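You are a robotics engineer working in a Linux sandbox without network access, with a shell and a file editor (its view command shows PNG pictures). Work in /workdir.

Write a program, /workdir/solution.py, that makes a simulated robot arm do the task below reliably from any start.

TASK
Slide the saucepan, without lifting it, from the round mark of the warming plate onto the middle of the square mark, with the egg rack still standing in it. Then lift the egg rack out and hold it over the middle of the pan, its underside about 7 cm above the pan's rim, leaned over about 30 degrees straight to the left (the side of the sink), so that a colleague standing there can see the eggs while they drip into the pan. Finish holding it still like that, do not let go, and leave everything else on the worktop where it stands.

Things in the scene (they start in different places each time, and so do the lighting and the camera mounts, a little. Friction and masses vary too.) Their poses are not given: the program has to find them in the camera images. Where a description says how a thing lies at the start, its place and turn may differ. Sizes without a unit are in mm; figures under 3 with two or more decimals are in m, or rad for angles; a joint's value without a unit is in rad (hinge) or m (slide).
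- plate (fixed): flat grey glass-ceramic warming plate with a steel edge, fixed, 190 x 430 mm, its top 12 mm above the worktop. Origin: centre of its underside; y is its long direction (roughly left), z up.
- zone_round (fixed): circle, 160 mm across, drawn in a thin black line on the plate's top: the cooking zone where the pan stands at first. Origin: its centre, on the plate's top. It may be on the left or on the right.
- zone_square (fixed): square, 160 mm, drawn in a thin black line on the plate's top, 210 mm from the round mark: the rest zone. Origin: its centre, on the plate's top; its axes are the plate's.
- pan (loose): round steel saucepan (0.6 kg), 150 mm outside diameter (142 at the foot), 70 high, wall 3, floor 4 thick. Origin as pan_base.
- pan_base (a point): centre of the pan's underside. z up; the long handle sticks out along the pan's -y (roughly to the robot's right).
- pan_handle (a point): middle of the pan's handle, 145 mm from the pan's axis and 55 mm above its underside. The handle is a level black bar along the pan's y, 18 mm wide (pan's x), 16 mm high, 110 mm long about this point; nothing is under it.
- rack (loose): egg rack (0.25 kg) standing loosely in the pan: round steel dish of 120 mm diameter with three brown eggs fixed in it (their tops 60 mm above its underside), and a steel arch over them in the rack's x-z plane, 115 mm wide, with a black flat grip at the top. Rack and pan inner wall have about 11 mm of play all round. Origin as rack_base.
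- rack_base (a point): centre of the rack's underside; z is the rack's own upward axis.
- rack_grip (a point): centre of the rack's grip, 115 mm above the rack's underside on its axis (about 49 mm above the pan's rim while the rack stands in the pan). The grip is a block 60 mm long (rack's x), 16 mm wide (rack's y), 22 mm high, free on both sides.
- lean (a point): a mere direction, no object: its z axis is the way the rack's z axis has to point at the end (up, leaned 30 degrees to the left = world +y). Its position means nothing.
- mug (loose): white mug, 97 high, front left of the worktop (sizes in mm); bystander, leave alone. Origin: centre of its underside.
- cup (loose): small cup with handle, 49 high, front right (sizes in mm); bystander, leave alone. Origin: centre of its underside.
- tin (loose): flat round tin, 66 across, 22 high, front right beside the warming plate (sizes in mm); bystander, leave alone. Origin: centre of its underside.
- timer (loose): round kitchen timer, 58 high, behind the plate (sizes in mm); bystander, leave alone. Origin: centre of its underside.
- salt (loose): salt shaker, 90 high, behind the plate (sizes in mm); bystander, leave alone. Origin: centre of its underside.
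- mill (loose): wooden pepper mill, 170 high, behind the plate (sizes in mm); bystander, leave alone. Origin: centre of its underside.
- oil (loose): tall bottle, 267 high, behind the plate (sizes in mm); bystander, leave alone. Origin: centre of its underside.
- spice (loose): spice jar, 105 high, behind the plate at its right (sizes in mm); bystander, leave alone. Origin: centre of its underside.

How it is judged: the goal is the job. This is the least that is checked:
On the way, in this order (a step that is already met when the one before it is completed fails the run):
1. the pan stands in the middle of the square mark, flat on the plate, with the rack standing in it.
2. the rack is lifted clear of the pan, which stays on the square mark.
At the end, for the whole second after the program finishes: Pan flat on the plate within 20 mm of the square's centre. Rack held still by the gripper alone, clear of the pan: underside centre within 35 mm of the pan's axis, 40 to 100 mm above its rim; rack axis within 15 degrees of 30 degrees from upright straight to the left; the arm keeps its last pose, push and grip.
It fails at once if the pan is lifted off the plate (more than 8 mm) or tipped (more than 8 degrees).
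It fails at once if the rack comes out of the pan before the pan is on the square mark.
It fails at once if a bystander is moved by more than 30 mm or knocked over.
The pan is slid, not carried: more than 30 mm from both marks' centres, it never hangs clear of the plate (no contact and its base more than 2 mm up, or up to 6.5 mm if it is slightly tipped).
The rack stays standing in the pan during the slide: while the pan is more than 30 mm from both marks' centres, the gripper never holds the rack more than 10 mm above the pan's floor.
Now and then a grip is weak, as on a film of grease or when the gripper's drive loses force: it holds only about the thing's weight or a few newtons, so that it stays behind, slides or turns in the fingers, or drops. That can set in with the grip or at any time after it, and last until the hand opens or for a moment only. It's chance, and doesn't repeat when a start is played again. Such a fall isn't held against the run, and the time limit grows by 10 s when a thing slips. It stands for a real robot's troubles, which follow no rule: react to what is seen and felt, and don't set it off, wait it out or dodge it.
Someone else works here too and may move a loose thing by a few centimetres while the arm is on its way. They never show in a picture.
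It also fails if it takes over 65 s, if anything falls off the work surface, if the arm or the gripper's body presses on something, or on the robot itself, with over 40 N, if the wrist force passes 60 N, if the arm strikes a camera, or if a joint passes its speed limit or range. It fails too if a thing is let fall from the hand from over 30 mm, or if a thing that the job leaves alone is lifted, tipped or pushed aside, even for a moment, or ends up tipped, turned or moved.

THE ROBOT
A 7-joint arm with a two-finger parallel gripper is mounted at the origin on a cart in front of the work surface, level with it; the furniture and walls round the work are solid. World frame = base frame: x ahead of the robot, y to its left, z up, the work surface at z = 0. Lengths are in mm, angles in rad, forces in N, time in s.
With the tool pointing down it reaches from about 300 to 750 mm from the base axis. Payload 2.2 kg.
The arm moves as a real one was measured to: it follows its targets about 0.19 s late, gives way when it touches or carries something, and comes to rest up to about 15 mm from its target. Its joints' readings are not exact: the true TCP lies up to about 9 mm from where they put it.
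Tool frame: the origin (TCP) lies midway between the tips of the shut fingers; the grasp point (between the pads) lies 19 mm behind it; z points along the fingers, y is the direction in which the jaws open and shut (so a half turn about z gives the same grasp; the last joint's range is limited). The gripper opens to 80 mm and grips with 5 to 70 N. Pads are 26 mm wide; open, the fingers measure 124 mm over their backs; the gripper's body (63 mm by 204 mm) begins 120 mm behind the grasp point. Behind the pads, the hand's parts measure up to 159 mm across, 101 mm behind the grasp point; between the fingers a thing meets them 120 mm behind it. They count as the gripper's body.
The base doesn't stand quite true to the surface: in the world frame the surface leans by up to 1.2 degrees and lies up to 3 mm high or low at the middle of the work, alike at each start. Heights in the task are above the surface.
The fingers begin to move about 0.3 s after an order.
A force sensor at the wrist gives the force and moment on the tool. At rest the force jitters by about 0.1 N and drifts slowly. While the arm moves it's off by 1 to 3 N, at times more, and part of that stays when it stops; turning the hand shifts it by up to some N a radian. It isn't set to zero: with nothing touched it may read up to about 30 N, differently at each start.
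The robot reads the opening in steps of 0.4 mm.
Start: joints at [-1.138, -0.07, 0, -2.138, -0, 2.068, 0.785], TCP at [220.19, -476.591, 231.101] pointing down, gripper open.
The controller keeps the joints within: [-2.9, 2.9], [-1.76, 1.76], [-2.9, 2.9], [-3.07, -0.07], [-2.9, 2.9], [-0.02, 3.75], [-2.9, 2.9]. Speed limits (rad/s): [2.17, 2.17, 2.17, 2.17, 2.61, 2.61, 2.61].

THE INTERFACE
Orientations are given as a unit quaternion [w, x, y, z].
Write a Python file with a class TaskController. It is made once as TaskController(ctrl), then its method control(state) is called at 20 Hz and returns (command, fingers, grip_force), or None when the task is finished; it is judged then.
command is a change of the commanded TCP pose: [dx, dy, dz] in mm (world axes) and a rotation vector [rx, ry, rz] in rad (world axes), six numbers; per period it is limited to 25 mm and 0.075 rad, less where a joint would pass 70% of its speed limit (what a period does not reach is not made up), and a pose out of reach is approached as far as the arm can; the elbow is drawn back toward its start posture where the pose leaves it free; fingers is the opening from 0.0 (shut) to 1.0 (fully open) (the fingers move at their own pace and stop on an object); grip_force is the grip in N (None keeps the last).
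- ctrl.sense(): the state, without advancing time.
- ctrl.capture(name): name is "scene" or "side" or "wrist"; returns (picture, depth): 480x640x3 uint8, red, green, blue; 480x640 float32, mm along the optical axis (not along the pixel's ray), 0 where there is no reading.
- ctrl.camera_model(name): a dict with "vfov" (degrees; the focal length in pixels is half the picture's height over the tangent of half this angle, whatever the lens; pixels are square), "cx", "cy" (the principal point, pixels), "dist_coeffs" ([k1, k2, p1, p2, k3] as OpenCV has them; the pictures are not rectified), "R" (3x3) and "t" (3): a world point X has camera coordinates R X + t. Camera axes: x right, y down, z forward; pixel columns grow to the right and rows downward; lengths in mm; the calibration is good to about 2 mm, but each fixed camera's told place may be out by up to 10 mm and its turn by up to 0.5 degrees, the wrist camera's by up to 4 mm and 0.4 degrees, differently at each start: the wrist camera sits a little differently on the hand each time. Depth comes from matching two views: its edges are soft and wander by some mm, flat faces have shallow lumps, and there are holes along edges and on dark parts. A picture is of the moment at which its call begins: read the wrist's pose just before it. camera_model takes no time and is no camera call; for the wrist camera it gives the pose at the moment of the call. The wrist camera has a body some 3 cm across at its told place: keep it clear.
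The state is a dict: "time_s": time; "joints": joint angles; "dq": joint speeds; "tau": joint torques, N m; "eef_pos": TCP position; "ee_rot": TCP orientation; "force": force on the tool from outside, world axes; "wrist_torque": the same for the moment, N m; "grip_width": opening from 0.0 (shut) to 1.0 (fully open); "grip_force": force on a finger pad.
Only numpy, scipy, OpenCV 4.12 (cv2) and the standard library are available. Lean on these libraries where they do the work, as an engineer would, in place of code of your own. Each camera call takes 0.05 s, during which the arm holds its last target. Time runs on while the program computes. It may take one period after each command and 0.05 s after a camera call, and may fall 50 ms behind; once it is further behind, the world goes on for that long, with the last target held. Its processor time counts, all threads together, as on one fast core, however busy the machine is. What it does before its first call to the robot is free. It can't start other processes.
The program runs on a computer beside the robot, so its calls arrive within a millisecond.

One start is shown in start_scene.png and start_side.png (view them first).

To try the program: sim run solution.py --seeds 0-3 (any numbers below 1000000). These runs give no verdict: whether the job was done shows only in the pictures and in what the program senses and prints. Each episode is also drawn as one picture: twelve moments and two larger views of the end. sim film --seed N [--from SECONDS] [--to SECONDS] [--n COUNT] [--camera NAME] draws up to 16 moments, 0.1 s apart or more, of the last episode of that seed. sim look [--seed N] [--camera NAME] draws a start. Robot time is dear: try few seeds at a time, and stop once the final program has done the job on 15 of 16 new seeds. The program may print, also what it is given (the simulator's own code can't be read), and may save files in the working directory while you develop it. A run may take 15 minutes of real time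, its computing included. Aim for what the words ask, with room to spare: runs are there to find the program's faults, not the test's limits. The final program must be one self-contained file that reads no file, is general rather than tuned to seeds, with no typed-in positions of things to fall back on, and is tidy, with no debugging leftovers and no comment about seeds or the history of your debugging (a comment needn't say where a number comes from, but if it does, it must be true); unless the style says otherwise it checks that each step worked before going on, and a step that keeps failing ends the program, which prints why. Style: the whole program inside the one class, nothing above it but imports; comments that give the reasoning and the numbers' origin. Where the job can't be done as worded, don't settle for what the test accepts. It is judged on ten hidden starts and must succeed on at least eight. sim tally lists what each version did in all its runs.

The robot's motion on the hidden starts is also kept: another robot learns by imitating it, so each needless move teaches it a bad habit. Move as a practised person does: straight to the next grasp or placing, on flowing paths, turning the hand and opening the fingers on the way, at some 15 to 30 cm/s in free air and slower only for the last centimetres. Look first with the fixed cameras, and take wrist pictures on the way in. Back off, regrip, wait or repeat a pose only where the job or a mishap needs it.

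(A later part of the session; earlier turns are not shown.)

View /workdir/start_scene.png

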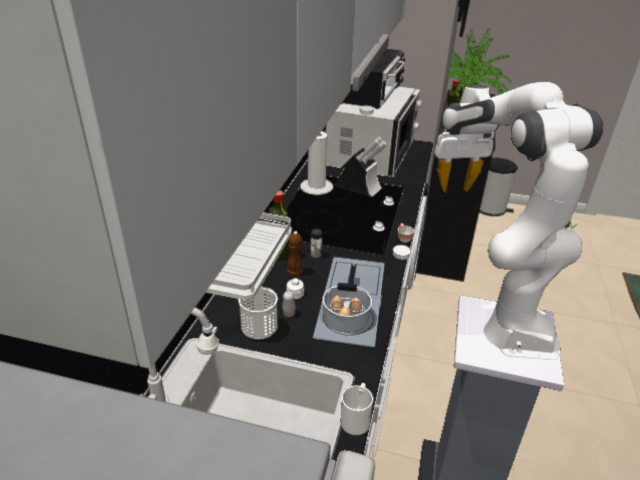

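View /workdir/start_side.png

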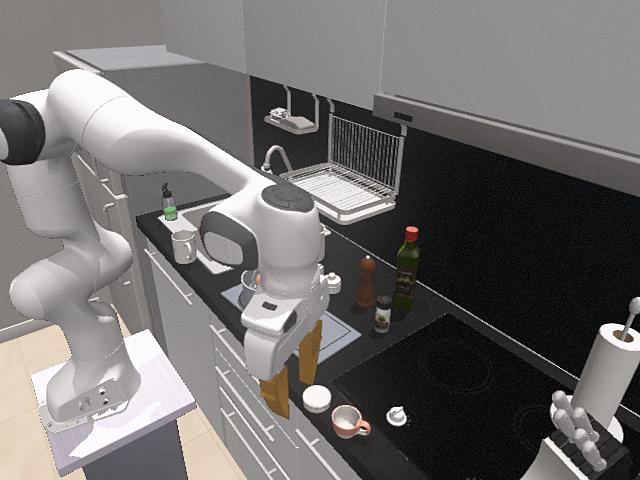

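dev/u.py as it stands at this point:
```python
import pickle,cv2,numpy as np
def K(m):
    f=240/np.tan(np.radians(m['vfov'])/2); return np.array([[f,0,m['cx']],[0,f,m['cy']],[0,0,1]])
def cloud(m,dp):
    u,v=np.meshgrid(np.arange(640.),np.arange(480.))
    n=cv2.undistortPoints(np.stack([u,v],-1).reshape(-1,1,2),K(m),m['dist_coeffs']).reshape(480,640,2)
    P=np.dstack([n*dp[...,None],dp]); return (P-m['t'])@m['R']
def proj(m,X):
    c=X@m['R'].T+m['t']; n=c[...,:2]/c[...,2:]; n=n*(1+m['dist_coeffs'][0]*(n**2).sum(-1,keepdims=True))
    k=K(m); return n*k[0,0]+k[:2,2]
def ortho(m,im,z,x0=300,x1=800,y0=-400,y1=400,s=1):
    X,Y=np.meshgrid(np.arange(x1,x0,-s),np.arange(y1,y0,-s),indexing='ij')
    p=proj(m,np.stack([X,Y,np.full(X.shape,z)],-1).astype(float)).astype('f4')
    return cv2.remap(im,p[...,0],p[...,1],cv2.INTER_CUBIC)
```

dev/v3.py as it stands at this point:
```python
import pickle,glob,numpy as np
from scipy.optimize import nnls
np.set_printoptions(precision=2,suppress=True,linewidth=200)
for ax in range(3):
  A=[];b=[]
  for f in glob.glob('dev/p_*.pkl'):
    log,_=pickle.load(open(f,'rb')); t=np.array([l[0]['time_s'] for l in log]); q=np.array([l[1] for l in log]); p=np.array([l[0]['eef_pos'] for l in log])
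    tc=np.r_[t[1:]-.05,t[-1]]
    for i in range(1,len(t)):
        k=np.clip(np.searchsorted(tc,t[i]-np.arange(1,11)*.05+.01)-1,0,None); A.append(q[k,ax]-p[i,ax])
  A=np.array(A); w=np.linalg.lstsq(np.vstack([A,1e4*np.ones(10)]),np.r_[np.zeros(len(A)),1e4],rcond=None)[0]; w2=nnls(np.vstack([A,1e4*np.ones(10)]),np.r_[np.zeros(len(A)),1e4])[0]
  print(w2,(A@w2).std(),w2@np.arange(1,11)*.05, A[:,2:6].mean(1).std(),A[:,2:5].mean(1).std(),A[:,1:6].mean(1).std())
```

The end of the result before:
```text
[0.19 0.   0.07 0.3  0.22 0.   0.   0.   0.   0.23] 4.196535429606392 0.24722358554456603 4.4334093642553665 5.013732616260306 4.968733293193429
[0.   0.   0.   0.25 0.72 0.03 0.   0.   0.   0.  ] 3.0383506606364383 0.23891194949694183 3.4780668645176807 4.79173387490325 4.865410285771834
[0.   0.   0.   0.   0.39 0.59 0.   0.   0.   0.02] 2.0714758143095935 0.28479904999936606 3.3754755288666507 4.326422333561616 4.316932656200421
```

```bash
cd /workdir; cat > solution.py <<'E'
import itertools
from collections import deque
from types import SimpleNamespace

import cv2
import numpy as np
from scipy import ndimage
from scipy.interpolate import BSpline
from scipy.optimize import least_squares
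from scipy.spatial.transform import Rotation


class TaskController:
    """Slides the pan by its handle onto the square mark, then holds the egg rack leaned over it.

    The scene camera finds plate, pan and bystanders. It is 1.7 m away and up to 2 cm out, so
    the wrist camera takes over on the way in, and it also watches each grip for slip.
    The job is a generator that yields one command per control period.

    Units are mm, rad, N and s; poses are 4x4 matrices. `plate` is the world pose of the middle
    of the plate's top. `pan`, `rack`, `square` and `obstacles` are kept in the plate's frame,
    where the cameras' placing errors cancel.
    """

    class Mishap(Exception):
        """A step did not work; the job goes on from what the cameras then show."""

    # Sizes from the task description.
    PLATE_HALF = np.array([95.0, 215.0])
    PLATE_TOP = 12.0
    MARK_HALF = 80.0
    MARK_OFFSET = 105.0        # the marks are 210 apart, and pictures show them centred on the plate
    PAN_WALL = 73.0            # radius of the middle of the wall
    PAN_RIM = 70.0
    PAN_FLOOR = 4.0
    HANDLE_Z = 55.0
    HANDLE_TOP = 63.0
    HANDLE_END = 200.0
    HANDLE_WIDTH = 18.0
    GRIP_Z = 115.0
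    GRIP_HALF = np.array([30.0, 8.0, 11.0])
    PAD_DEPTH = 19.0           # from the TCP back to the grasp point
    JAW_SPAN = 80.0
    LEAN = np.radians(30.0)
    HOLD_Z = PAN_RIM + 70.0

    # The rest of the rack's shape, measured in wrist depth pictures.
    EGGS = np.array([[0.0, 33.0, 31.0], [28.6, -16.5, 31.0], [-28.6, -16.5, 31.0]])
    EGG_HALF = np.array([22.0, 22.0, 29.0])

    # A light grip lets the handle pivot in the pads before the pan could hang from it.
    HANDLE_FORCE = 25.0
    RACK_FORCE = 45.0
    # Pan and rack weigh 8.3 N: 2.7 N up at the handle or 8 N down would start to tip them.
    # The middle of that range leaves the most room for the force sensor's error.
    PRESS = 2.5
    APPROACH_OPENING = 42.0    # 12 mm of room on each side of a bar, yet slim beside a jar
    CENTRED = 10.0             # half of the 20 mm allowed
    CLEARANCE = 25.0           # from bystanders: about 10 of depth error, 10 of tracking, 5 spare
    FREE_SPEED = 250.0
    SLIDE_SPEED = 130.0
    LIFT_SPEED = 170.0
    TURN_RADIUS = 270.0        # mm of path that a radian counts for; keeps turns within the step limit
    PERIOD = 0.05
    ATTEMPTS = 7
    TIME_TO_START = 55.0       # no new attempt later than this, with 65 s in all

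    def __init__(self, ctrl):
        self.ctrl = ctrl
        self.state = None
        self.rays = {}
        self.marks = {side: self._plate_drawing(side) for side in (-1, 1)}
        self.opening, self.force = self.JAW_SPAN, self.HANDLE_FORCE
        self.rack = None
        self.steps = self._job()

    def control(self, state):
        self.state = state
        return next(self.steps, None)

    # ------------------------------------------------------------------ the job

    def _job(self):
        self.ref = self._hand()          # where the hand is meant to be
        self.target = self.ref.copy()    # what the arm has been told: ref plus bias
        self.bias = np.zeros(6)
        self.history = deque([(-np.inf, self.ref)], maxlen=12)
        surveyed, reason = False, ""
        for _ in range(self.ATTEMPTS):
            if self.state["time_s"] > self.TIME_TO_START:
                break
            try:
                if not surveyed:
                    self._survey()
                    surveyed = True
                if self._off_centre() > self.CENTRED:
                    yield from self._take_handle()
                    yield from self._slide_pan()
                yield from self._take_rack()
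                yield from self._present_rack()
                print("Done: the pan is on the square mark and the rack is held leaned over it.")
                return
            except self.Mishap as mishap:
                reason = str(mishap)
                print(f"{self.state['time_s']:.1f} s: {reason}")
                yield self._command(self.ref)
        print(f"Giving up: {reason}")

    def _off_centre(self):
        return np.linalg.norm(self.pan[:2, 3] - self.square)

    def _survey(self):
        """First look: pan, plate and bystanders from the scene camera."""
        view = self._look("scene")
        # The worktop is by far the largest thing near z = 0 within the arm's reach.
        reach = np.linalg.norm(view.points[:, :2], axis=1)
        near = view.points[(reach > 300) & (reach < 750) & (view.points[:, 0] > 300)]
        flat = near[np.abs(near[:, 2]) < 40]
        level = self._pose([*flat[:, :2].mean(axis=0), np.median(flat[:, 2])])
        for band in (15, 10, 6):
            level = self._levelled(level, self._into(level, flat), band)
        level = level @ self._pose([0, 0, self.PLATE_TOP])
        pan = self._find_pan(self._into(level, near), None, view)
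        if pan is None:
            raise self.Mishap("the scene camera does not show the pan")

        # The pan stands on the round mark, which leaves the plate's turn and end to be tried.
        fits = []
        for side, turn in itertools.product((-1, 1), np.radians([-14, -7, 0, 7, 14])):
            guess = level @ self._pose(pan[:3, 3] * [1, 1, 0], [0, 0, turn])
            guess = guess @ self._pose([0, side * self.MARK_OFFSET, 0])
            fits.append((*self._match_plate(view, guess, side, 48, 4.0), side))
        plate, score, self.side = max(fits, key=lambda fit: fit[1])
        if score < 25:
            raise self.Mishap("the scene camera does not show the plate")
        self.square = np.array([0.0, self.side * self.MARK_OFFSET])
        self.pan = np.linalg.inv(plate) @ level @ pan
        plate = self._level_plate(view, plate)
        self.scene_plate, _ = self._match_plate(view, plate, self.side, 10, 2.0)
        # The plate's height is known better from the task than from this camera.
        self.plate = self.scene_plate.copy()
        self.plate[2, 3] = self.PLATE_TOP
        self.plate_search = 32
        self._read_scene(view, moved=True)

    def _take_handle(self):
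        """Go to the pan's handle and close on it."""
        plan = self._plan_slide()
        looks, sighted = itertools.count(1), False

        def grasp():
            return self.plate @ self.pan @ self._handle_grasp(plan)

        def watch():
            nonlocal plan, sighted
            gap = self._gap(self.ref, grasp())
            # Wide open, the fingers hide less; they need some 0.7 s to narrow.
            self.opening = self.APPROACH_OPENING if sighted or gap[2] > -110 else self.JAW_SPAN
            if next(looks) % 5 == 0 and gap[2] < -100:
                self._read_scene(self._look("scene"), moved=not sighted)
                plan = self._plan_slide(plan)
            else:
                sighted = self._read_wrist(self._look("wrist"))
            return sighted

        yield from self._reach(grasp, watch, 145.0, "handle")
        self.plan = plan
        self.unloaded = self.state["force"].copy()
        yield from self._close(self.HANDLE_WIDTH, self.HANDLE_FORCE, "handle")

    def _slide_pan(self):
        """Slide the pan to the square, watching that the handle stays put in the fingers."""
        def in_hand(view):
            return np.linalg.inv(self.plate @ self.pan) @ view.hand

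        try:
            view = self._look("wrist")
            self._read_wrist(view)
            first = held = in_hand(view)
            stations = self._slide_stations(self.plan)
            unseen = 0

            def route():
                return [self.plate @ pan @ held for pan in stations[1:]]

            def watch():
                nonlocal held, unseen
                view = self._look("wrist")
                unseen = 0 if self._read_wrist(view) else unseen + 1
                if unseen > 3 or not self._gripping(self.HANDLE_WIDTH):
                    raise self.Mishap("the grip on the handle is lost")
                if not unseen:
                    # A little creep is allowed for; height and tilt stay as they were grasped.
                    slip = self._gap(first, in_hand(view))
                    if np.linalg.norm(slip[:2]) > 10 or abs(slip[5]) > 0.15:
                        raise self.Mishap("the handle slips in the fingers")
                    held = self._moved(first, slip * [1, 1, 0, 0, 0, 1])
                return True

            yield from self._follow(route, self.SLIDE_SPEED, watch, sliding=True, within=2.5)
        except self.Mishap:
            self.ref = self._hand()
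            yield from self._release()
            self._read_wrist(self._look("wrist"))
            raise
        yield from self._release()
        self._read_wrist(self._look("wrist"))
        if self._off_centre() > self.CENTRED:
            raise self.Mishap("the pan did not reach the middle of the square")

    def _take_rack(self):
        """Go to the rack's grip and close on it."""
        if self.rack is None or self._upright_in_pan(self.rack):
            # The rack goes where the pan goes; until it is seen, expect its arch across the handle.
            self.rack = self.pan @ self._pose([0, 0, self.PAN_FLOOR]) if self.rack is None else self.rack
        off_centre = 0

        def grasp():
            rack = self.plate @ self.rack
            # Of the two equal grasps take the one with the camera away from the robot.
            turn = [np.pi, 0, 0] if rack[0, 0] > 0 else [0, np.pi, 0]
            return rack @ self._pose([0, 0, self.GRIP_Z - self.PAD_DEPTH - 2], turn)

        def watch():
            nonlocal off_centre
            view = self._look("wrist")
            if self._read_wrist(view):
                off_centre = off_centre + 1 if self._off_centre() > self.CENTRED + 2 else 0
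            rack = self._find_rack(view)
            if rack is not None:
                self.rack = rack
            if off_centre > 1:
                raise self.Mishap("the pan is no longer in the middle of the square")
            return rack is not None

        self.opening = self.APPROACH_OPENING
        yield from self._reach(grasp, watch, 70.0, "rack")
        yield from self._close(2 * self.GRIP_HALF[1], self.RACK_FORCE, "rack")

    def _upright_in_pan(self, rack):
        return rack[2, 2] > 0.98 and np.linalg.norm(rack[:2, 3] - self.pan[:2, 3]) < 20

    def _present_rack(self):
        """Lift the rack out and lean it, its underside staying on the pan's axis."""
        view = self._look("wrist")
        rack = self._fit_rack(view, self.rack)
        if rack is not None:
            self.rack = rack
        start = self.plate @ self.rack
        first = held = np.linalg.inv(view.hand) @ start       # the rack in the hand's frame
        # The arch is turned to point ahead: the lean is then about the grip's long side, where
        # the flat pads bear the rack's weight without friction, and the arch hides no egg.
        heading = np.arctan2(start[1, 0], start[0, 0])
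        ahead = np.pi * np.round(heading / np.pi)
        unseen = 0

        def over_pan(height, turned, leaned):
            spin = Rotation.from_euler("zx", [heading + turned * (ahead - heading), -leaned * self.LEAN])
            base = (self.plate @ self.pan @ [0, 0, height, 1])[:3]
            return self._pose(base, spin.as_rotvec()) @ np.linalg.inv(held)

        def route():
            clear = over_pan(self.PAN_RIM + 15, 0.6, 0.0)
            rise = self._moved(start, [0, 0, 20, 0, 0, 0]) @ np.linalg.inv(first)
            return [rise, clear, over_pan(self.HOLD_Z - 15, 0.9, 0.45), over_pan(self.HOLD_Z, 1.0, 1.0)]

        def watch():
            nonlocal held, unseen
            view = self._look("wrist")
            self._read_wrist(view, with_pan=False)
            rack = self._fit_rack(view, np.linalg.inv(self.plate) @ view.hand @ held)
            unseen = unseen + 1 if rack is None else 0
            if rack is not None:
                self.rack = rack
                held = np.linalg.inv(view.hand) @ self.plate @ rack
            if unseen > 1 or not self._gripping(2 * self.GRIP_HALF[1]):
                raise self.Mishap("the grip on the rack is lost")
            grip = self._pose([0, 0, self.GRIP_Z])
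            slip = self._gap(first @ grip, held @ grip)
            if np.linalg.norm(slip[:3]) > 5 or np.linalg.norm(slip[3:]) > 0.12:
                raise self.Mishap("the rack slips in the fingers")
            return True

        try:
            yield from self._follow(route, self.LIFT_SPEED, watch, within=4.0)
            # Finish only when the arm is at rest and the rack has been seen to stay put.
            for _ in range(8):
                watch()
                if np.abs(self.state["dq"]).max() < 0.015 and not unseen:
                    break
                for _ in range(2):
                    yield self._command(self.ref, trim=0)
        except self.Mishap:
            self.ref = self._hand()
            if self.state["grip_width"] * self.JAW_SPAN > self.GRIP_HALF[1]:
                yield from self._put_back(held)
            yield from self._release()
            raise

    def _put_back(self, held):
        """Stand a badly held rack in the pan again, so that it cannot fall when the hand opens."""
        rack = np.linalg.inv(self.plate) @ self.ref @ held
        heading = np.arctan2(rack[1, 0], rack[0, 0])
        height = rack[2, 3]

        def route():
            stations = ([min(height, self.PAN_RIM + 25), min(height, self.PAN_RIM - 30), self.PAN_FLOOR])
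            return [self.plate @ self._pose([*self.pan[:2, 3], z], [0, 0, heading]) @ np.linalg.inv(held)
                    for z in stations]

        try:
            yield from self._follow(route, self.LIFT_SPEED)
        except self.Mishap:
            pass
        self.rack = np.linalg.inv(self.plate) @ self._hand() @ held

    # ------------------------------------------------------------------ keeping clear of bystanders

    def _handle_grasp(self, plan):
        """The hand in the pan's frame: jaws across the handle, camera toward its free end."""
        point = self._pose([0, -plan.along, self.HANDLE_Z], [0, -plan.roll, 0])
        down = Rotation.from_euler("xz", [np.pi, -np.pi / 2]).as_rotvec()
        return point @ self._pose([0, 0, -self.PAD_DEPTH], down)

    def _slide_stations(self, plan):
        """The pan's poses from here to the square, turning early or all along the way."""
        way = self.square - self.pan[:2, 3]
        shares = [(0, 0), (0.1, 1), (0.5, 1), (1, 1)] if plan.early else [(s, s) for s in (0, 0.3, 0.7, 1)]
        return [self._moved(self.pan, [*(gone * way), 0, 0, 0, turned * plan.turn]) for gone, turned in shares]

    def _plan_slide(self, current=None):
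        """The plainest grasp and slide that keep hand and handle clear of the bystanders.

        With the jaws across the handle the 204 mm body points at the bottle behind the plate.
        If need be the pan is turned on the way, held elsewhere, or the hand leans to the robot.
        """
        if current is not None and self._clearance(current) > min(self.CLEARANCE, current.room) - 6:
            return current
        # Leave more of the handle on the side that the fingers would slip to.
        usual = 145.0 + 10.0 * self.side
        options = [SimpleNamespace(along=along, turn=np.radians(turn), early=early, roll=np.radians(roll),
                                   cost=abs(along - usual) / 4 + abs(turn) + 3 * early + 2.5 * roll)
                   for along in (usual, 115.0, 175.0) for roll in (0, 7, 14)
                   for turn, early in ((0, False), (-10, False), (10, False), (-10, True), (-20, False),
                                       (-20, True), (-30, True))]
        for option in sorted(options, key=lambda option: option.cost):
            option.room = self._clearance(option)
            if option.room >= self.CLEARANCE:
                return option
        return max(options, key=lambda option: option.room - 0.15 * option.cost)

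    def _clearance(self, plan):
        """Least distance from the bystanders to the hand and the handle over a slide."""
        if not len(self.obstacles):
            return np.inf
        stations = self._slide_stations(plan)
        curve = self._spline_basis(4, 8) @ [self._gap(stations[0], pan) for pan in stations]
        pans = [self._moved(stations[0], step) for step in curve]
        grasp = self._handle_grasp(plan)
        by_pan = np.array([self._into(pan, self.obstacles) for pan in pans])
        by_hand = self._into(grasp, by_pan)
        # Body, finger roots and camera from the task; the fingers are wedges, 22 mm thick at
        # 40 mm from their tips and 38 mm at 85 mm, as the wrist camera shows them.
        jaw = self.APPROACH_OPENING / 2
        parts = [([0, 0, -190], [32, 102, 51]), ([0, 0, -100], [16, jaw + 40, 40]),
                 ([0, 0, -45], [13, jaw + 28, 15]), ([0, 0, -15], [13, jaw + 16, 15]),
                 ([60, 16, -186], [25, 20, 20])]
        hand = min(self._box(by_hand - centre, half).min() for centre, half in parts)
        handle = self._box(by_pan - [0, -145, self.HANDLE_Z], [9, 55, 8]).min()
        return min(hand, handle)

    # ------------------------------------------------------------------ motion

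    def _reach(self, grasp, watch, height, name):
        """One arc from wherever the hand is, over `height` above a grasp and straight in."""
        start = self.ref
        here = self._into(grasp(), start[:3, 3])
        # If the bar already lies between the fingers there is no need to rise.
        lined_up = abs(here[1]) < 7 and abs(here[0]) < 60 and abs(self._gap(start, grasp())[5]) < 0.2
        low = start[2, 3] < grasp()[2, 3] + height - 25

        def route():
            goal = grasp()
            if lined_up and low:
                return [self._moved(start, 0.5 * self._gap(start, goal)), goal]
            inward = goal @ self._pose([0, 0, -30])
            top = self._moved(inward, [0, 0, height - 30, 0, 0, 0])
            way = self._gap(start, top)
            if not low:
                return [self._moved(start, way * [0.5, 0.5, 0.9, 0.6, 0.6, 0.6]), top, inward, goal]
            return [self._moved(start, [0, 0, min(45, way[2]), 0, 0, 0]),
                    self._moved(start, way * [0.1, 0.1, 1, 0.4, 0.4, 0.4]), top, inward, goal]

        try:
            yield from self._follow(route, self.FREE_SPEED, watch, gate=0 if lined_up and low else 38.0)
        except self.Mishap as mishap:
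            raise self.Mishap(f"on the way to the {name}: {mishap}") from None

    def _follow(self, route, speed, watch=None, gate=0.0, within=None, sliding=False):
        """Move along a spline whose control poses, route(), may change as pictures come in.

        watch() takes a picture before every second command and tells whether the goal is in
        sight. The last `gate` mm are entered only then, and with the hand lined up.
        With `within`, the move ends when the hand is that close, not when its target is.
        """
        start, resting_force = self.ref, self.state["force"].copy()
        weights = np.repeat([1.0, self.TURN_RADIUS], 3)

        def controls():
            return np.array([np.zeros(6)] + [self._gap(start, pose) for pose in route()])

        points = controls()
        basis = self._spline_basis(len(points), 100)
        grid = np.linspace(0, 1, 100)
        # A picture holds the target for a period, so two commands then share three periods.
        step = self.PERIOD * (1.5 if watch else 1.0)
        done, pace, waited, in_sight = 0.0, 0.0, 0.0, True
        for tick in itertools.count():
            if watch and tick % 2 == 0:
                in_sight = watch()
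            if np.linalg.norm(self.state["force"] - resting_force) > 18:
                self.ref = self._hand()
                raise self.Mishap("the hand met an unexpected force")
            change = controls() - points
            pending = np.linalg.norm(change * weights, axis=1).max()
            points += change * min(0.45, 90 * step / max(pending, 1e-6))
            curve = basis @ points
            arc = np.r_[0, np.cumsum(np.linalg.norm(np.diff(curve, axis=0) * weights, axis=1) + 1e-9)]
            gone = np.interp(done, grid, arc)
            left = arc[-1] - gone
            # Speed up at 0.6 m/s2; brake at 0.25 m/s2, so that the last centimetres are slow.
            limit = np.sqrt(500 * left)
            if gate and left > gate - 10 and (not in_sight or np.linalg.norm(change[-1, :3]) > 5):
                limit = min(limit, 3.5 * max(left - gate, 0))
            pace = min(speed, pace + 600 * step, limit)
            done = np.interp(gone + pace * step, arc, grid)
            ref = self._moved(start, [np.interp(done, grid, column) for column in curve.T])
            yield self._command(ref, step, sliding)

            waited += step if pace < 8 else 0
            if done >= 1 and pending < 4:
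                error = self._gap(self._hand(), ref)[:2 if sliding else 3]
                if within is None or np.linalg.norm(error) < within or waited > 0.8:
                    return
            if waited > 1.6:
                raise self.Mishap("the wrist camera does not show it steadily")

    def _command(self, ref, trim=PERIOD, sliding=False):
        """The command that leads the hand to `ref`, trimming the bias for `trim` seconds.

        Joint friction leaves the arm some mm off, which an integrator takes out. It compares the
        hand with the refs of 0.15 to 0.35 s ago, which is how the arm was measured to follow.
        """
        now, hand = self.ctrl.sense()["time_s"], self._hand()
        earlier = [next((pose for time, pose in reversed(self.history) if time <= now - age + 1e-3),
                        self.history[0][1]) for age in (0.15, 0.2, 0.25, 0.3, 0.35)]
        error = np.mean([self._gap(hand, pose) for pose in earlier], axis=0)
        bounds = np.repeat([1.0, 0.004], 3)
        rate = 2.0 * np.clip(error, -6 * bounds, 6 * bounds)
        if sliding:
            # The plate sets the height: keep a light press, unless the hand strays by over 4 mm.
            press = self.state["force"][2] - self.unloaded[2]
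            rate[2] = 2.5 * (press - self.PRESS) + 4.0 * (error[2] - np.clip(error[2], -4, 4))
        self.bias = np.clip(self.bias + rate * trim, -20 * bounds, 20 * bounds)
        self.ref = ref
        self.history.append((now, ref))
        change = self._gap(self.target, self._moved(ref, self.bias))
        change /= max(1.0, np.linalg.norm(change[:3]) / 25, np.linalg.norm(change[3:]) / 0.075)
        self.target = self._moved(self.target, change)
        return change, self.opening / self.JAW_SPAN, self.force

    def _close(self, width, force, name):
        """Close the fingers, while the arm settles, and check that they hold a bar of this width."""
        self.opening, self.force = 0.0, force
        for tick in range(30):
            yield self._command(self.ref, self.PERIOD if tick < 8 else 0)
            if tick == 7:
                self.unloaded = self.state["force"].copy()
            if tick > 7 and self._gripping(width):
                return
        yield from self._release()
        raise self.Mishap(f"the fingers did not get hold of the {name}")

    def _gripping(self, width):
        opening = self.state["grip_width"] * self.JAW_SPAN
        return width - 4 < opening < width + 6 and self.state["grip_force"] > 0.4 * self.force

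    def _release(self):
        """Open the fingers and wait until they begin to part."""
        self.opening = self.APPROACH_OPENING
        for _ in range(20):
            yield self._command(self.ref, trim=0)
            if self.state["grip_width"] * self.JAW_SPAN > self.HANDLE_WIDTH + 4:
                return

    # ------------------------------------------------------------------ seeing

    def _look(self, name):
        """Take a picture; returns it with its camera and its depth as world points."""
        state = self.ctrl.sense()
        hand, model = self._hand(state), self.ctrl.camera_model(name)
        picture, depth = self.ctrl.capture(name)
        focal = depth.shape[0] / 2 / np.tan(np.radians(model["vfov"]) / 2)
        matrix = np.array([[focal, 0, model["cx"]], [0, focal, model["cy"]], [0, 0, 1]])
        # Either way the points lie 2 to 4 mm apart on the pan.
        stride, soft = (3, 10) if name == "wrist" else (1, 40)
        if name not in self.rays:
            rows, cols = np.mgrid[:depth.shape[0]:stride, :depth.shape[1]:stride]
            pixels = np.stack([cols, rows], axis=-1).reshape(-1, 1, 2).astype(np.float32)
            flat = cv2.undistortPoints(pixels, matrix, np.asarray(model["dist_coeffs"]))[:, 0]
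            self.rays[name] = np.c_[flat, np.ones(len(flat))]
        # Points on depth edges hang in the air between near and far.
        kernel = np.ones((3, 3), np.uint8)
        spread = cv2.dilate(depth, kernel) - cv2.erode(np.where(depth > 0, depth, np.float32(1e6)), kernel)
        distance = depth[::stride, ::stride].ravel()
        good = (distance > 0) & (distance < 2200) & (spread[::stride, ::stride].ravel() < soft)
        points = (self.rays[name][good] * distance[good, None] - model["t"]) @ model["R"]
        # Leave out the robot's own fingers and hand; the scene camera needs room for its error.
        x, y, z = np.abs(self._into(hand, points) - [0, 0, -150]).T
        jaw = state["grip_width"] * self.JAW_SPAN / 2
        if name == "wrist":
            own = (z < 154) & (x < 17) & (y > jaw - 2.5) & (y < jaw + 48)
        else:
            own = (z < 180) & (x < 45) & (y < jaw + 65) | (z < 40) & (x < 110) & (y < 130)
        grey = cv2.cvtColor(picture, cv2.COLOR_RGB2GRAY).astype(np.float32)
        return SimpleNamespace(name=name, hand=hand, model=model, matrix=matrix, depth=depth,
                               grey=grey, points=points[~own])

    @staticmethod
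    def _project(view, points):
        """Pixel columns, rows and depths of world points."""
        seen = points @ view.model["R"].T + view.model["t"]
        depth = np.maximum(seen[..., 2], 1.0)
        flat = np.clip(seen[..., :2] / depth[..., None], -2, 2)
        flat *= 1 + view.model["dist_coeffs"][0] * (flat ** 2).sum(axis=-1, keepdims=True)
        pixels = (flat * view.matrix[0, 0] + view.matrix[:2, 2]).astype(np.float32)
        return pixels[..., 0], pixels[..., 1], depth

    def _read_scene(self, view, moved):
        """Update the bystanders from a scene picture, and the pan if it is to be `moved`."""
        points = self._into(self.scene_plate, view.points)
        points = points[(np.abs(points[:, 0]) < 260) & (np.abs(points[:, 1]) < 450)
                        & (points[:, 2] > 18) & (points[:, 2] < 270)]
        pan = self._find_pan(points, self.pan, view)
        if pan is None:
            return
        if moved:
            self.pan = pan
        local = self._into(pan, points)
        own = np.hypot(local[:, 0], local[:, 1]) < self.PAN_WALL + 22
        # Seen end-on, the pan's far edges smear some cm away from the camera.
        own |= (np.abs(local[:, 0]) < 24) & (local[:, 1] < 0) & (local[:, 1] > -250) & (local[:, 2] < 85)
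        own |= (np.hypot(local[:, 0], local[:, 1] + 30) < self.PAN_WALL + 22) & (local[:, 2] < 85)
        # Keep the 12 mm cells that hold several points, each as the mean of its points.
        points = points[~own]
        cells = np.ravel_multi_index(((points + [260, 450, 0]) // 12).astype(int).T, (44, 76, 23))
        _, index, count = np.unique(cells, return_inverse=True, return_counts=True)
        solid = (np.column_stack([np.bincount(index, column) for column in points.T]) / count[:, None])[count > 3]
        solid = solid[np.abs(solid[:, 0]) < 200]
        # Only near sides are seen; the things are some 50 mm deep.
        away = solid - self._into(self.scene_plate, -view.model["R"].T @ view.model["t"])
        away[:, 2] = 0
        self.obstacles = np.vstack([solid, solid + 35 * away / np.linalg.norm(away, axis=1, keepdims=True)])

    def _read_wrist(self, view, with_pan=True):
        """Update plate and pan from a wrist picture; tells whether the pan was seen."""
        plate = self._level_plate(view, self.plate)
        plate, score = self._match_plate(view, plate, self.side, self.plate_search, 2.0)
        if score > 12:
            self.plate = plate
            if score > 35:
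                self.plate_search = 12
        if not with_pan:
            return False
        pan = self._find_pan(self._into(self.plate, view.points), self.pan, view)
        if pan is None:
            return False
        if self.rack is not None and self._upright_in_pan(self.rack):
            self.rack = pan @ np.linalg.inv(self.pan) @ self.rack
        self.pan = pan
        return True

    def _levelled(self, frame, points, band):
        """`frame` moved into the plane of those of its `points` that lie within `band` of z = 0."""
        points = points[np.abs(points[:, 2]) < band]
        if len(points) < 150:
            return frame
        # The two extra rows hold the tilt where a narrow patch cannot tell it.
        hold = 25 * np.sqrt(len(points))
        rows = np.vstack([np.c_[points[:, :2], np.ones(len(points))], [[hold, 0, 0], [0, hold, 0]]])
        slope_x, slope_y, height = np.linalg.lstsq(rows, np.r_[points[:, 2], 0, 0], rcond=None)[0]
        return frame @ self._pose([0, 0, height], [slope_y, -slope_x, 0])

    def _level_plate(self, view, plate):
        points = self._into(plate, view.points)
        points = points[(np.abs(points[:, :2]) < self.PLATE_HALF - 12).all(axis=1) & (np.abs(points[:, 2]) < 20)
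                        & (np.linalg.norm(points[:, :2] - self.pan[:2, 3], axis=1) > self.PAN_WALL + 10)]
        if len(points) < 150:
            return plate
        # If the worktop got into the sample, the plate is the upper layer.
        rise = np.array([0, 0, np.percentile(points[:, 2], 65)])
        return self._levelled(plate @ self._pose(rise), points - rise, 5)

    def _plate_drawing(self, side):
        """Points, outward normals and kind (line or edge) along the plate's outline and marks."""
        rows = []
        for half, centre, line in ((self.PLATE_HALF, 0.0, 0), ([self.MARK_HALF] * 2, side * self.MARK_OFFSET, 1)):
            for axis, sign in itertools.product((0, 1), (-1, 1)):
                length = half[1 - axis] - 8
                for along in np.linspace(-length, length, int(length / 6)):
                    normal = np.eye(2)[axis] * sign
                    rows.append([*(normal * half[axis] + np.eye(2)[1 - axis] * along + [0, centre]), *normal, line])
        for angle in np.linspace(0, 2 * np.pi, 36, endpoint=False):
            normal = np.array([np.cos(angle), np.sin(angle)])
            rows.append([*(normal * self.MARK_HALF - [0, side * self.MARK_OFFSET]), *normal, 1])
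        rows = np.array(rows)
        return rows[:, :2], rows[:, 2:4], rows[:, 4] > 0

    def _match_plate(self, view, plate, side, search, pitch):
        """Shift and turn `plate` onto its outline and marks; returns it and a count of matches."""
        points, normals, line = self.marks[side]
        offsets = np.arange(-search - 12, search + 12.5)
        across = points[:, None] + normals[:, None] * offsets[:, None]
        cols, rows, depth = self._project(view, across @ plate[:3, :2].T + plate[:3, 3])
        # On log brightness an edge is as strong in shadow as in the light.
        shade = np.log(cv2.remap(view.grey, cols, rows, cv2.INTER_LINEAR) + 12)
        measured = cv2.remap(view.depth, cols, rows, cv2.INTER_NEAREST, borderValue=1.0)
        hidden = (measured > 0) & (np.abs(measured - depth - 8) > 30)
        edge = -5 * ndimage.gaussian_filter1d(shade, 2.0, order=1)
        stroke = ndimage.grey_closing(shade, size=(1, 11)) - shade
        stroke = 4 * ndimage.gaussian_filter1d(stroke, 1.5)
        match = np.where(line[:, None], stroke, edge - np.roll(stroke, 3, axis=1))
        match = np.where(ndimage.maximum_filter1d(hidden, 7), 0, np.clip(match, 0, None))

        # A small move of the plate shifts each point along its normal, linearly.
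        lever = points[:, 0] * normals[:, 1] - points[:, 1] * normals[:, 0]
        shifts = np.c_[normals, lever]
        vote = ndimage.maximum_filter1d(np.minimum(match, 0.6), int(pitch) + 1)
        used = np.flatnonzero(vote.max(axis=1) > 0.2)
        span = np.arange(-search, search + 0.1, max(pitch, search / 8))
        turns = [-0.04, 0, 0.04] if view.name == "scene" and search > 20 else [0]
        trials = np.array(list(itertools.product(span, span, turns)))
        if span[1] - span[0] > pitch:
            vote = ndimage.maximum_filter1d(vote, int(span[1] - span[0]))
        index = np.clip(np.rint(trials @ shifts[used].T - offsets[0]).astype(int), 0, len(offsets) - 1)
        move = trials[np.argmax(vote[used, index].sum(axis=1) - 0.05 * np.linalg.norm(trials[:, :2], axis=1))]

        # Then least squares on the nearest peaks (2 mm each), held to the old pose where they
        # say nothing: by 5 mm, and by 0.3 degrees once the scene camera has given the turn.
        hold = np.diag([2 / 5, 2 / 5, 2 / (0.1 if view.name == "scene" else 0.005)])
        for window in (7, 4):
            nearby = match * (np.abs(offsets - (shifts @ move)[:, None]) <= window)
            found, strength = offsets[nearby.argmax(axis=1)], np.minimum(nearby.max(axis=1) / 0.6, 1)
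            weight = strength * (strength > 0.35) / (1 + ((found - shifts @ move) / window) ** 2)
            move = np.linalg.lstsq(np.vstack([shifts * weight[:, None], hold]),
                                   np.r_[found * weight, 0, 0, 0], rcond=None)[0]
        return plate @ self._pose([*move[:2], 0], [0, 0, move[2]]), weight.sum()

    def _find_pan(self, points, last, view):
        """The pan's pose among `points` given in a frame on the plate's top, or None."""
        close = view.name == "wrist"
        points = points[(points[:, 2] > 25) & (points[:, 2] < 80)]
        if last is not None:
            local = self._into(last, points)
            points = points[(np.abs(local[:, 0]) < 150) & (np.abs(local[:, 1] + 60) < 210)]
        if len(points) < 60:
            return None
        pan = self._fit_pan(points, last, view) if last is not None and close else None
        if pan is None:
            pan = self._fit_pan(points, self._search_pan(points, last), view)
        return pan

    def _search_pan(self, points, last):
        """Rough pose: a ring with a bar, both with free space beside them, in a top view."""
        cell, half = 5.0, 46
        corner = points[:, :2].min(axis=0) - cell * (half + 45)
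        index = ((points[:, :2] - corner) / cell).astype(int)
        filled = np.zeros(index.max(axis=0) + half + 46, np.float32)
        filled[tuple(index.T)] = 1
        x, y = cell * np.mgrid[-half:half + 1, -half:half + 1]
        radius = np.hypot(x, y)
        ring = (np.abs(radius - self.PAN_WALL) < 6) - 0.5 * (np.abs(radius - self.PAN_WALL - 22) < 8)
        where = corner + cell * (np.moveaxis(np.indices(np.subtract(filled.shape, 2 * half)), 0, -1) + half + 0.5)
        # Nobody moves the pan by more than some cm; its handle is roughly to the right.
        far = 0 if last is None else np.linalg.norm(where - last[:2, 3], axis=-1)
        middle, span = (0.0, 0.7) if last is None else (np.arctan2(last[1, 0], last[0, 0]), 0.3)
        best = -np.inf, None
        for turn in middle + np.arange(-span, span + 0.01, 0.1):
            out, aside = x * np.sin(turn) - y * np.cos(turn), np.abs(x * np.cos(turn) + y * np.sin(turn))
            bar = (out > 78) & (out < self.HANDLE_END) & (aside < 10)
            beside = (out > 100) & (out < self.HANDLE_END + 25) & (aside < 28) & ~bar
            shape = np.where(bar, 1.0, ring - 0.5 * beside).astype(np.float32)
            score = cv2.matchTemplate(filled, shape, cv2.TM_CCORR) - 0.1 * far - 1e3 * (far > 70)
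            peak = np.unravel_index(score.argmax(), score.shape)
            if score[peak] > best[0]:
                best = score[peak], self._pose([*where[peak], 0], [0, 0, turn])
        return best[1]

    def _fit_pan(self, points, pan, view):
        """Refine a pose on the wall, the handle's middle line and its free end; None if it is not there."""
        close = view.name == "wrist"
        pan = self._moved(pan, [0, 0, -pan[2, 3], 0, 0, 0])
        for slack in (9, 5, 3):
            x, y, z = self._into(pan, points).T
            radius = np.hypot(x, y)
            wall = (np.abs(radius - self.PAN_WALL) < slack + 2) & ((np.abs(x) > 16) | (y > 0)) & (z < self.PAN_RIM + 6)
            bar = (y < -95) & (y > -self.HANDLE_END - 30) & (np.abs(x) < 9 + slack)
            if bar.sum() < 20:
                return None
            top = np.percentile(z[bar], 60)
            bar &= z > top - (3 if close else 20)
            # Each group of points counts as a whole, however many there are.
            outward = np.c_[x, y][wall] / radius[wall, None]
            wall_weight, bar_weight = np.sqrt(min(1, 150 / max(wall.sum(), 1))), np.sqrt(min(1, 150 / bar.sum()))
            rows = [wall_weight * np.c_[outward, np.zeros(len(outward))],
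                    bar_weight * np.c_[np.ones(bar.sum()), np.zeros(bar.sum()), -y[bar]], np.diag([0.3, 0.3, 3])]
            misses = [wall_weight * (radius[wall] - self.PAN_WALL), bar_weight * x[bar], np.zeros(3)]
            end = np.percentile(y[bar], 1)
            end_seen = False
            if close:
                col, row, depth = self._project(view, (self.plate @ pan @ [0, end - 8, top, 1])[:3])
                end_seen = 0 <= col < 639 and 0 <= row < 479 and not 0 < view.depth[int(row), int(col)] < depth
            if end_seen:
                # The rounded end and its soft depth edge take 2.5 mm off the flat top.
                rows.append([[0, 5, 0]])
                misses.append([5 * (end + self.HANDLE_END - 2.5)])
            move = np.linalg.lstsq(np.vstack(rows), np.concatenate(misses), rcond=None)[0]
            pan = pan @ self._pose([*move[:2], 0], [0, 0, move[2]])
        if not close:
            return pan if wall.sum() > 150 else None
        # A true fit has a long, flat bar of the right width, centred and with nothing left beside it.
        beside = (y < -95) & (y > -self.HANDLE_END) & (np.abs(x) < 22) & (np.abs(z - top) < 3)
        if (np.ptp(y[bar]) < 35 or abs(top - self.HANDLE_TOP) > 12 or bar.sum() < 0.85 * beside.sum()
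                or np.ptp(x[bar]) < 10 or np.linalg.norm(move[:2]) > 2.5 or not (end_seen or wall.sum() > 150)):
            return None
        return self._moved(pan, [0, 0, top - self.HANDLE_TOP, 0, 0, 0])

    def _rack_distances(self, points):
        """Signed distances from points in the rack's frame to its grip, its eggs and its dish."""
        grip = self._box(points - [0, 0, self.GRIP_Z], self.GRIP_HALF - 2) - 2
        scaled = (points[:, None] - self.EGGS) / self.EGG_HALF
        size = np.linalg.norm(scaled, axis=2) + 1e-9
        eggs = (size * (size - 1) / (np.linalg.norm(scaled / self.EGG_HALF, axis=2) + 1e-9)).min(axis=1)
        # The dish has a floor 3 mm thick.
        dish = np.hypot(np.maximum(np.hypot(points[:, 0], points[:, 1]) - 57, 0), points[:, 2] - 3)
        return np.array([grip, eggs, dish])

    def _rack_points(self, view):
        """The points of a wrist picture, in the plate's frame, that could belong to the rack."""
        points = self._into(self.plate, view.points)
        x, y, z = self._into(self.pan, points).T
        radius = np.hypot(x, y)
        pan = (radius > self.PAN_WALL - 6) & (radius < self.PAN_WALL + 6) | (np.abs(x) < 14) & (y < -self.PAN_WALL)
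        return points[(radius < 220) & (points[:, 2] > 5.5) & ~(pan & (z < self.PAN_RIM + 5))]

    def _fit_rack(self, view, rack):
        """Refine the rack's pose in all six degrees of freedom; None if it is not there."""
        points = self._rack_points(view)
        local = self._into(rack, points)
        points = points[(np.hypot(local[:, 0], local[:, 1]) < 75) & (np.abs(local[:, 2] - 63) < 85)]
        centre = self._pose([0, 0, 70])
        for slack in (14, 5):
            local = self._into(rack, points)
            distances = np.abs(self._rack_distances(local))
            parts = [local[(distances.argmin(axis=0) == part) & (distances[part] < slack)] for part in range(3)]
            if min(len(parts[0]), len(parts[1])) < 25:
                return None
            sample = np.vstack([part[::len(part) // 120 + 1] for part in parts])

            def moved(step):
                return centre @ self._pose(step[:3], step[3:] / 50) @ self._pose(-centre[:3, 3])

            def misses(step):
                return np.r_[self._rack_distances(self._into(moved(step), sample)).min(axis=0), 0.05 * step]

            fit = least_squares(misses, np.zeros(6), loss="cauchy", f_scale=slack / 4, max_nfev=6, xtol=0.02)
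            rack = rack @ moved(fit.x)
        # Most of what lies near the grip and near the eggs must lie on them.
        distances = np.abs(self._rack_distances(self._into(rack, points)))
        for part in (0, 1):
            near = distances[part][(distances.argmin(axis=0) == part) & (distances[part] < 10)]
            if len(near) < 25 or np.mean(near < 2.5) < 0.6:
                return None
        return rack

    def _find_rack(self, view):
        """The rack's pose from a wrist picture: where it last was, or else under the highest bar."""
        points = self._rack_points(view)
        points = points[np.linalg.norm(points[:, :2] - self.pan[:2, 3], axis=1) < 110]
        if len(points) < 200:
            return None
        top = points[points[:, 2] > np.sort(points[:, 2])[-15] - 12]
        middle = np.median(top, axis=0)
        top = top[np.linalg.norm(top - middle, axis=1) < 40]
        if len(top) < 25 or middle[2] < self.PAN_RIM + 8:
            return None
        ahead = np.linalg.svd(top - top.mean(axis=0), full_matrices=False)[2][0]
        ahead *= np.sign(ahead @ self.rack[:3, 0])
        if abs(ahead @ self.rack[:3, 0]) > 0.97 and abs(self._into(self.rack, middle)[1]) < 8:
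            rack = self._fit_rack(view, self.rack)
            if rack is not None:
                return rack
        # It stands upright or leans out of the pan, and its eggs may face either way.
        for sign, up in itertools.product((1, -1), ([0, 0, 1], middle - self.pan[:3, 3])):
            spin = Rotation.align_vectors([up, sign * ahead], [[0, 0, 1], [1, 0, 0]], [1e3, 1])[0]
            guess = self._pose(middle, spin.as_rotvec()) @ self._pose([0, 0, -self.GRIP_Z - self.GRIP_HALF[2]])
            rack = self._fit_rack(view, guess)
            if rack is not None:
                return rack
        return None

    # ------------------------------------------------------------------ geometry

    def _hand(self, state=None):
        state = state or self.state
        return self._pose(state["eef_pos"], Rotation.from_quat(np.roll(state["ee_rot"], -1)).as_rotvec())

    @staticmethod
    def _pose(position, rotvec=(0, 0, 0)):
        pose = np.eye(4)
        pose[:3, :3], pose[:3, 3] = cv2.Rodrigues(np.array(rotvec, float))[0], position
        return pose

    @staticmethod
    def _into(pose, points):
        return (points - pose[:3, 3]) @ pose[:3, :3]

    @staticmethod
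    def _gap(start, end):
        """Shift and rotation vector, in the outer frame's axes, from one pose to another."""
        return np.r_[end[:3, 3] - start[:3, 3], Rotation.from_matrix(end[:3, :3] @ start[:3, :3].T).as_rotvec()]

    @classmethod
    def _moved(cls, pose, gap):
        result = cls._pose(pose[:3, 3] + gap[:3], gap[3:])
        result[:3, :3] = result[:3, :3] @ pose[:3, :3]
        return result

    @staticmethod
    def _box(points, half):
        """Signed distance to a box about the origin."""
        beyond = np.abs(points) - half
        return np.linalg.norm(np.maximum(beyond, 0), axis=-1) + np.minimum(beyond.max(axis=-1), 0)

    @staticmethod
    def _spline_basis(count, samples):
        """Weights of `count` control points along a quadratic spline from the first to the last."""
        knots = np.r_[0, 0, np.linspace(0, 1, count - 1), 1, 1]
        return BSpline.design_matrix(np.linspace(0, 1, samples), knots, 2).toarray()
E
cat > dev/off.py <<'E'
import sys,glob,time,os; os.environ['OMP_NUM_THREADS']=os.environ['OPENBLAS_NUM_THREADS']='1'; sys.path[:0]=['dev','.']
from u import *
from solution import TaskController as TC
cv2.setNumThreads(1)
np.set_printoptions(precision=1,suppress=True,linewidth=200)
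class Fake:
    def set(s,p): s.p=p
    def sense(s): return s.p[1]
    def camera_model(s,n): return s.p[2]
    def capture(s,n): return s.p[3],s.p[4]
def xyz(T): return np.r_[T[:3,3],np.degrees([-T[0,2],-T[1,2],np.arctan2(T[1,0],T[0,0])])]
def draw(c,p,plate,scale=1,crop=None,rack=None):
    im=p[3][...,::-1].copy(); m=p[2]; o=np.zeros(2)
    if crop: im=im[crop[0]:crop[1],crop[2]:crop[3]]; o=np.array([crop[2],crop[0]])
    im=cv2.resize(im,None,fx=scale,fy=scale,interpolation=cv2.INTER_CUBIC)
    def dots(T,P,col):
        for q in (proj(m,P@T[:3,:3].T+T[:3,3])-o+.5)*scale-.5:
            if abs(q).max()<5e3: cv2.circle(im,(int(round(q[0])),int(round(q[1]))),1,col,-1)
    P=c.marks[c.side][0]; dots(plate,np.c_[P,0*P[:,0]],(0,0,255))
    a=np.linspace(0,6.28,40); dots(plate@c.pan,np.c_[74*np.cos(a),74*np.sin(a),70+0*a],(0,255,0))
    dots(plate@c.pan,np.array([[x,-y,63] for x in(-9,9) for y in range(90,201,10)]),(0,255,0))
    if crop: dots(plate,c.obstacles[:len(c.obstacles)//2],(255,0,255))
    if rack is not None: dots(plate@rack,np.array([[x,y,126] for x in range(-30,31,10) for y in(-8,8)]+[[60*np.cos(t),60*np.sin(t),22] for t in a]),(255,255,0))
    return im
if __name__=='__main__':
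  S=[];W=[]
  for f in sorted(glob.glob('dev/g?.pkl')+glob.glob('dev/p_*.pkl')):
    d=pickle.load(open(f,'rb')); pics=[('scene',d['st'],*d['scene'])] if isinstance(d,dict) else d[1]
    k=Fake(); c=TC(k); k.set(pics[0]); t=time.time(); c._survey(); t1=time.time(); pl=c._plan_slide()
    print(f,'%.2f %.3f'%(t1-t,time.time()-t1),xyz(c.scene_plate),c.side,xyz(c.pan),len(c.obstacles),pl)
    S.append(draw(c,pics[0],c.scene_plate,3,(190,380,260,440)))
    for p in pics[1:]:
        k.set(p); t=time.time()
        if p[0]=='wrist':
            v=c._look('wrist'); t1=time.time(); ok=c._read_wrist(v); t2=time.time()
            if c.rack is None: c.rack=c.pan@c._pose([0,0,4])
            r=c._find_rack(v)
            if r is not None: c.rack=r
            print('   %.3f %.3f %.3f'%(t1-t,t2-t1,time.time()-t2),ok,c.plate_search,xyz(c.plate),xyz(c.pan),None if r is None else xyz(r)); W.append(draw(c,p,c.plate,.6,rack=r))
        if p[0]=='scene': c._read_scene(c._look('scene'),False); print('   scene %.3f'%(time.time()-t),len(c.obstacles),c._clearance(pl))
  cv2.imwrite('dev/a.png',np.vstack([np.hstack(S[i:i+3]) for i in(0,3,6)])); cv2.imwrite('dev/b.png',np.vstack([np.hstack(W[i:i+3]) for i in range(0,18,3)]))
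E
python3 dev/off.py
```

```text
dev/g0.pkl 0.42 0.007 [535.5 -49.5  -8.8   0.2   0.4  -4.7] -1 [ -5.4 106.2   0.   -0.   -0.   -1.4] 590 namespace(along=135.0, turn=np.float64(0.0), early=False, roll=np.float64(0.0), cost=0.0, room=np.float64(85.60417227247288))
dev/g1.pkl 0.41 0.038 [484.9  47.5   7.5  -0.    0.5  -5.8] 1 [ -8.4 -98.7   0.   -0.   -0.    6.3] 506 namespace(along=115.0, turn=np.float64(0.0), early=False, roll=np.float64(0.0), cost=10.0, room=np.float64(47.34499377787376))
dev/g2.pkl 0.44 0.007 [517.6 -25.2  -0.6   0.1   0.2   5.2] -1 [ -0.6 104.9   0.   -0.   -0.   -4.9] 268 namespace(along=135.0, turn=np.float64(0.0), early=False, roll=np.float64(0.0), cost=0.0, room=np.float64(55.85548972411703))
dev/g3.pkl 0.40 0.006 [530.8 -20.7  16.6   0.7  -0.3   1.1] -1 [  1.9 103.1   0.   -0.   -0.    3.9] 530 namespace(along=135.0, turn=np.float64(0.0), early=False, roll=np.float64(0.0), cost=0.0, room=np.float64(42.24740389780837))
dev/g4.pkl 0.39 0.006 [504.5 -45.   16.3   0.7  -0.4  -2.1] -1 [ -3.2 106.6   0.   -0.   -0.    9.1] 254 namespace(along=135.0, turn=np.float64(0.0), early=False, roll=np.float64(0.0), cost=0.0, room=np.float64(32.844539321890466))
dev/g5.pkl 0.34 0.005 [480.3 -56.6  17.6  -0.   -0.3  -4.6] 1 [  -2.1 -105.1    0.    -0.    -0.    12.8] 168 namespace(along=155.0, turn=np.float64(0.0), early=False, roll=np.float64(0.0), cost=0.0, room=np.float64(72.7753933323386))
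dev/p_456_85.pkl 0.34 0.003 [480.6 -16.4   2.1   0.4   0.4   4.3] -1 [ -6.7 108.2   0.   -0.   -0.   -2.3] 64 namespace(along=135.0, turn=np.float64(0.0), early=False, roll=np.float64(0.0), cost=0.0, room=np.float64(118.28543594157043))
   0.011 0.017 0.001 False 12 [473.9 -35.4  11.8   0.3  -0.5   3.7] [ -6.7 108.2   0.   -0.   -0.   -2.3] None
   0.005 0.012 0.078 True 12 [476.5 -33.7  14.7   0.7  -0.9   3.6] [ -6.8 105.   -0.2  -0.   -0.   -2.6] [ -5.5 108.1   3.8  -0.4   0.7  19.2]
   scene 0.059 66 123.48813269347946
   0.007 0.013 0.002 True 12 [477.4 -30.5  14.5   0.8  -0.9   3.7] [ -6.7 104.3  -0.2  -0.   -0.   -2.6] None
   scene 0.051 58 181.04454124117763
   0.006 0.015 0.055 True 12 [476.8 -33.4  16.1   1.   -0.8   3.6] [ -6.5 104.5  -0.3  -0.   -0.   -2.3] [ -7.1 107.5   4.   -0.6   0.5  19.5]
   0.009 0.018 0.063 True 12 [477.  -34.8  16.8   1.1  -0.7   3.6] [ -5.4 106.2  -0.2  -0.   -0.   -2.5] [ -9.2 105.    3.9   0.1  -0.2  18.9]
   scene 0.058 58 178.8170385669451
   0.005 0.012 0.041 True 12 [483.4 -33.   20.2   1.9  -0.6   3.6] [ -6.2 108.2  -0.2  -0.   -0.   -2.1] [ -8.1 102.    4.1  -0.2  -0.8  19.3]
   scene 0.041 58 177.22961122424942
dev/p_482_49.pkl 0.35 0.004 [476.6 -53.2  14.7   0.6  -0.1   0. ] -1 [ -2.7 104.1   0.   -0.   -0.  -10.5] 178 namespace(along=135.0, turn=np.float64(0.0), early=False, roll=np.float64(0.0), cost=0.0, room=np.float64(84.66466757672274))
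   0.014 0.024 0.002 False 12 [480.7 -55.1  12.8   0.3  -0.6  -0.4] [ -2.7 104.1   0.   -0.   -0.  -10.5] None
   0.009 0.016 0.068 True 12 [483.3 -53.3  15.5   0.6  -0.7  -0.3] [ -3.9  98.9  -0.2  -0.   -0.  -10.2] [ -0.7 106.7   4.    0.6   0.9 -18. ]
   scene 0.040 180 83.03785948710991
   0.005 0.012 0.002 True 12 [484.1 -51.3  15.3   0.8  -0.6  -0.2] [-4.9 98.6 -0.2 -0.  -0.  -9.6] None
   scene 0.040 172 81.0073537701345
   0.005 0.014 0.052 True 12 [483.5 -52.7  16.6   0.7  -0.6  -0.2] [ -2.9  98.5  -0.2  -0.   -0.  -10.2] [ -2.2 105.7   4.1   0.3   0.4 -19. ]
   0.010 0.019 0.051 True 12 [483.6 -53.5  17.6   0.7  -0.7  -0.2] [ -2.2 100.6  -0.3  -0.   -0.  -10.4] [ -2.5 106.8   4.   -0.2   0.  -18. ]
   scene 0.060 180 83.18670285867529
   0.008 0.016 0.065 True 12 [489.3 -51.8  20.3   1.5  -0.7  -0.3] [ -2.9 102.8  -0.3  -0.   -0.  -10.3] [ -2.3 100.9   4.   -0.2  -1.1 -18. ]
   scene 0.065 174 77.24613943505568
Traceback (most recent call last):
  File "/workdir/dev/off.py", line 29, in <module>
    k=Fake(); c=TC(k); k.set(pics[0]); t=time.time(); c._survey(); t1=time.time(); pl=c._plan_slide()
                                                      ~~~~~~~~~^^
  File "/workdir/solution.py", line 125, in _survey
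    raise self.Mishap("the scene camera does not show the pan")
solution.TaskController.Mishap: the scene camera does not show the pan
```

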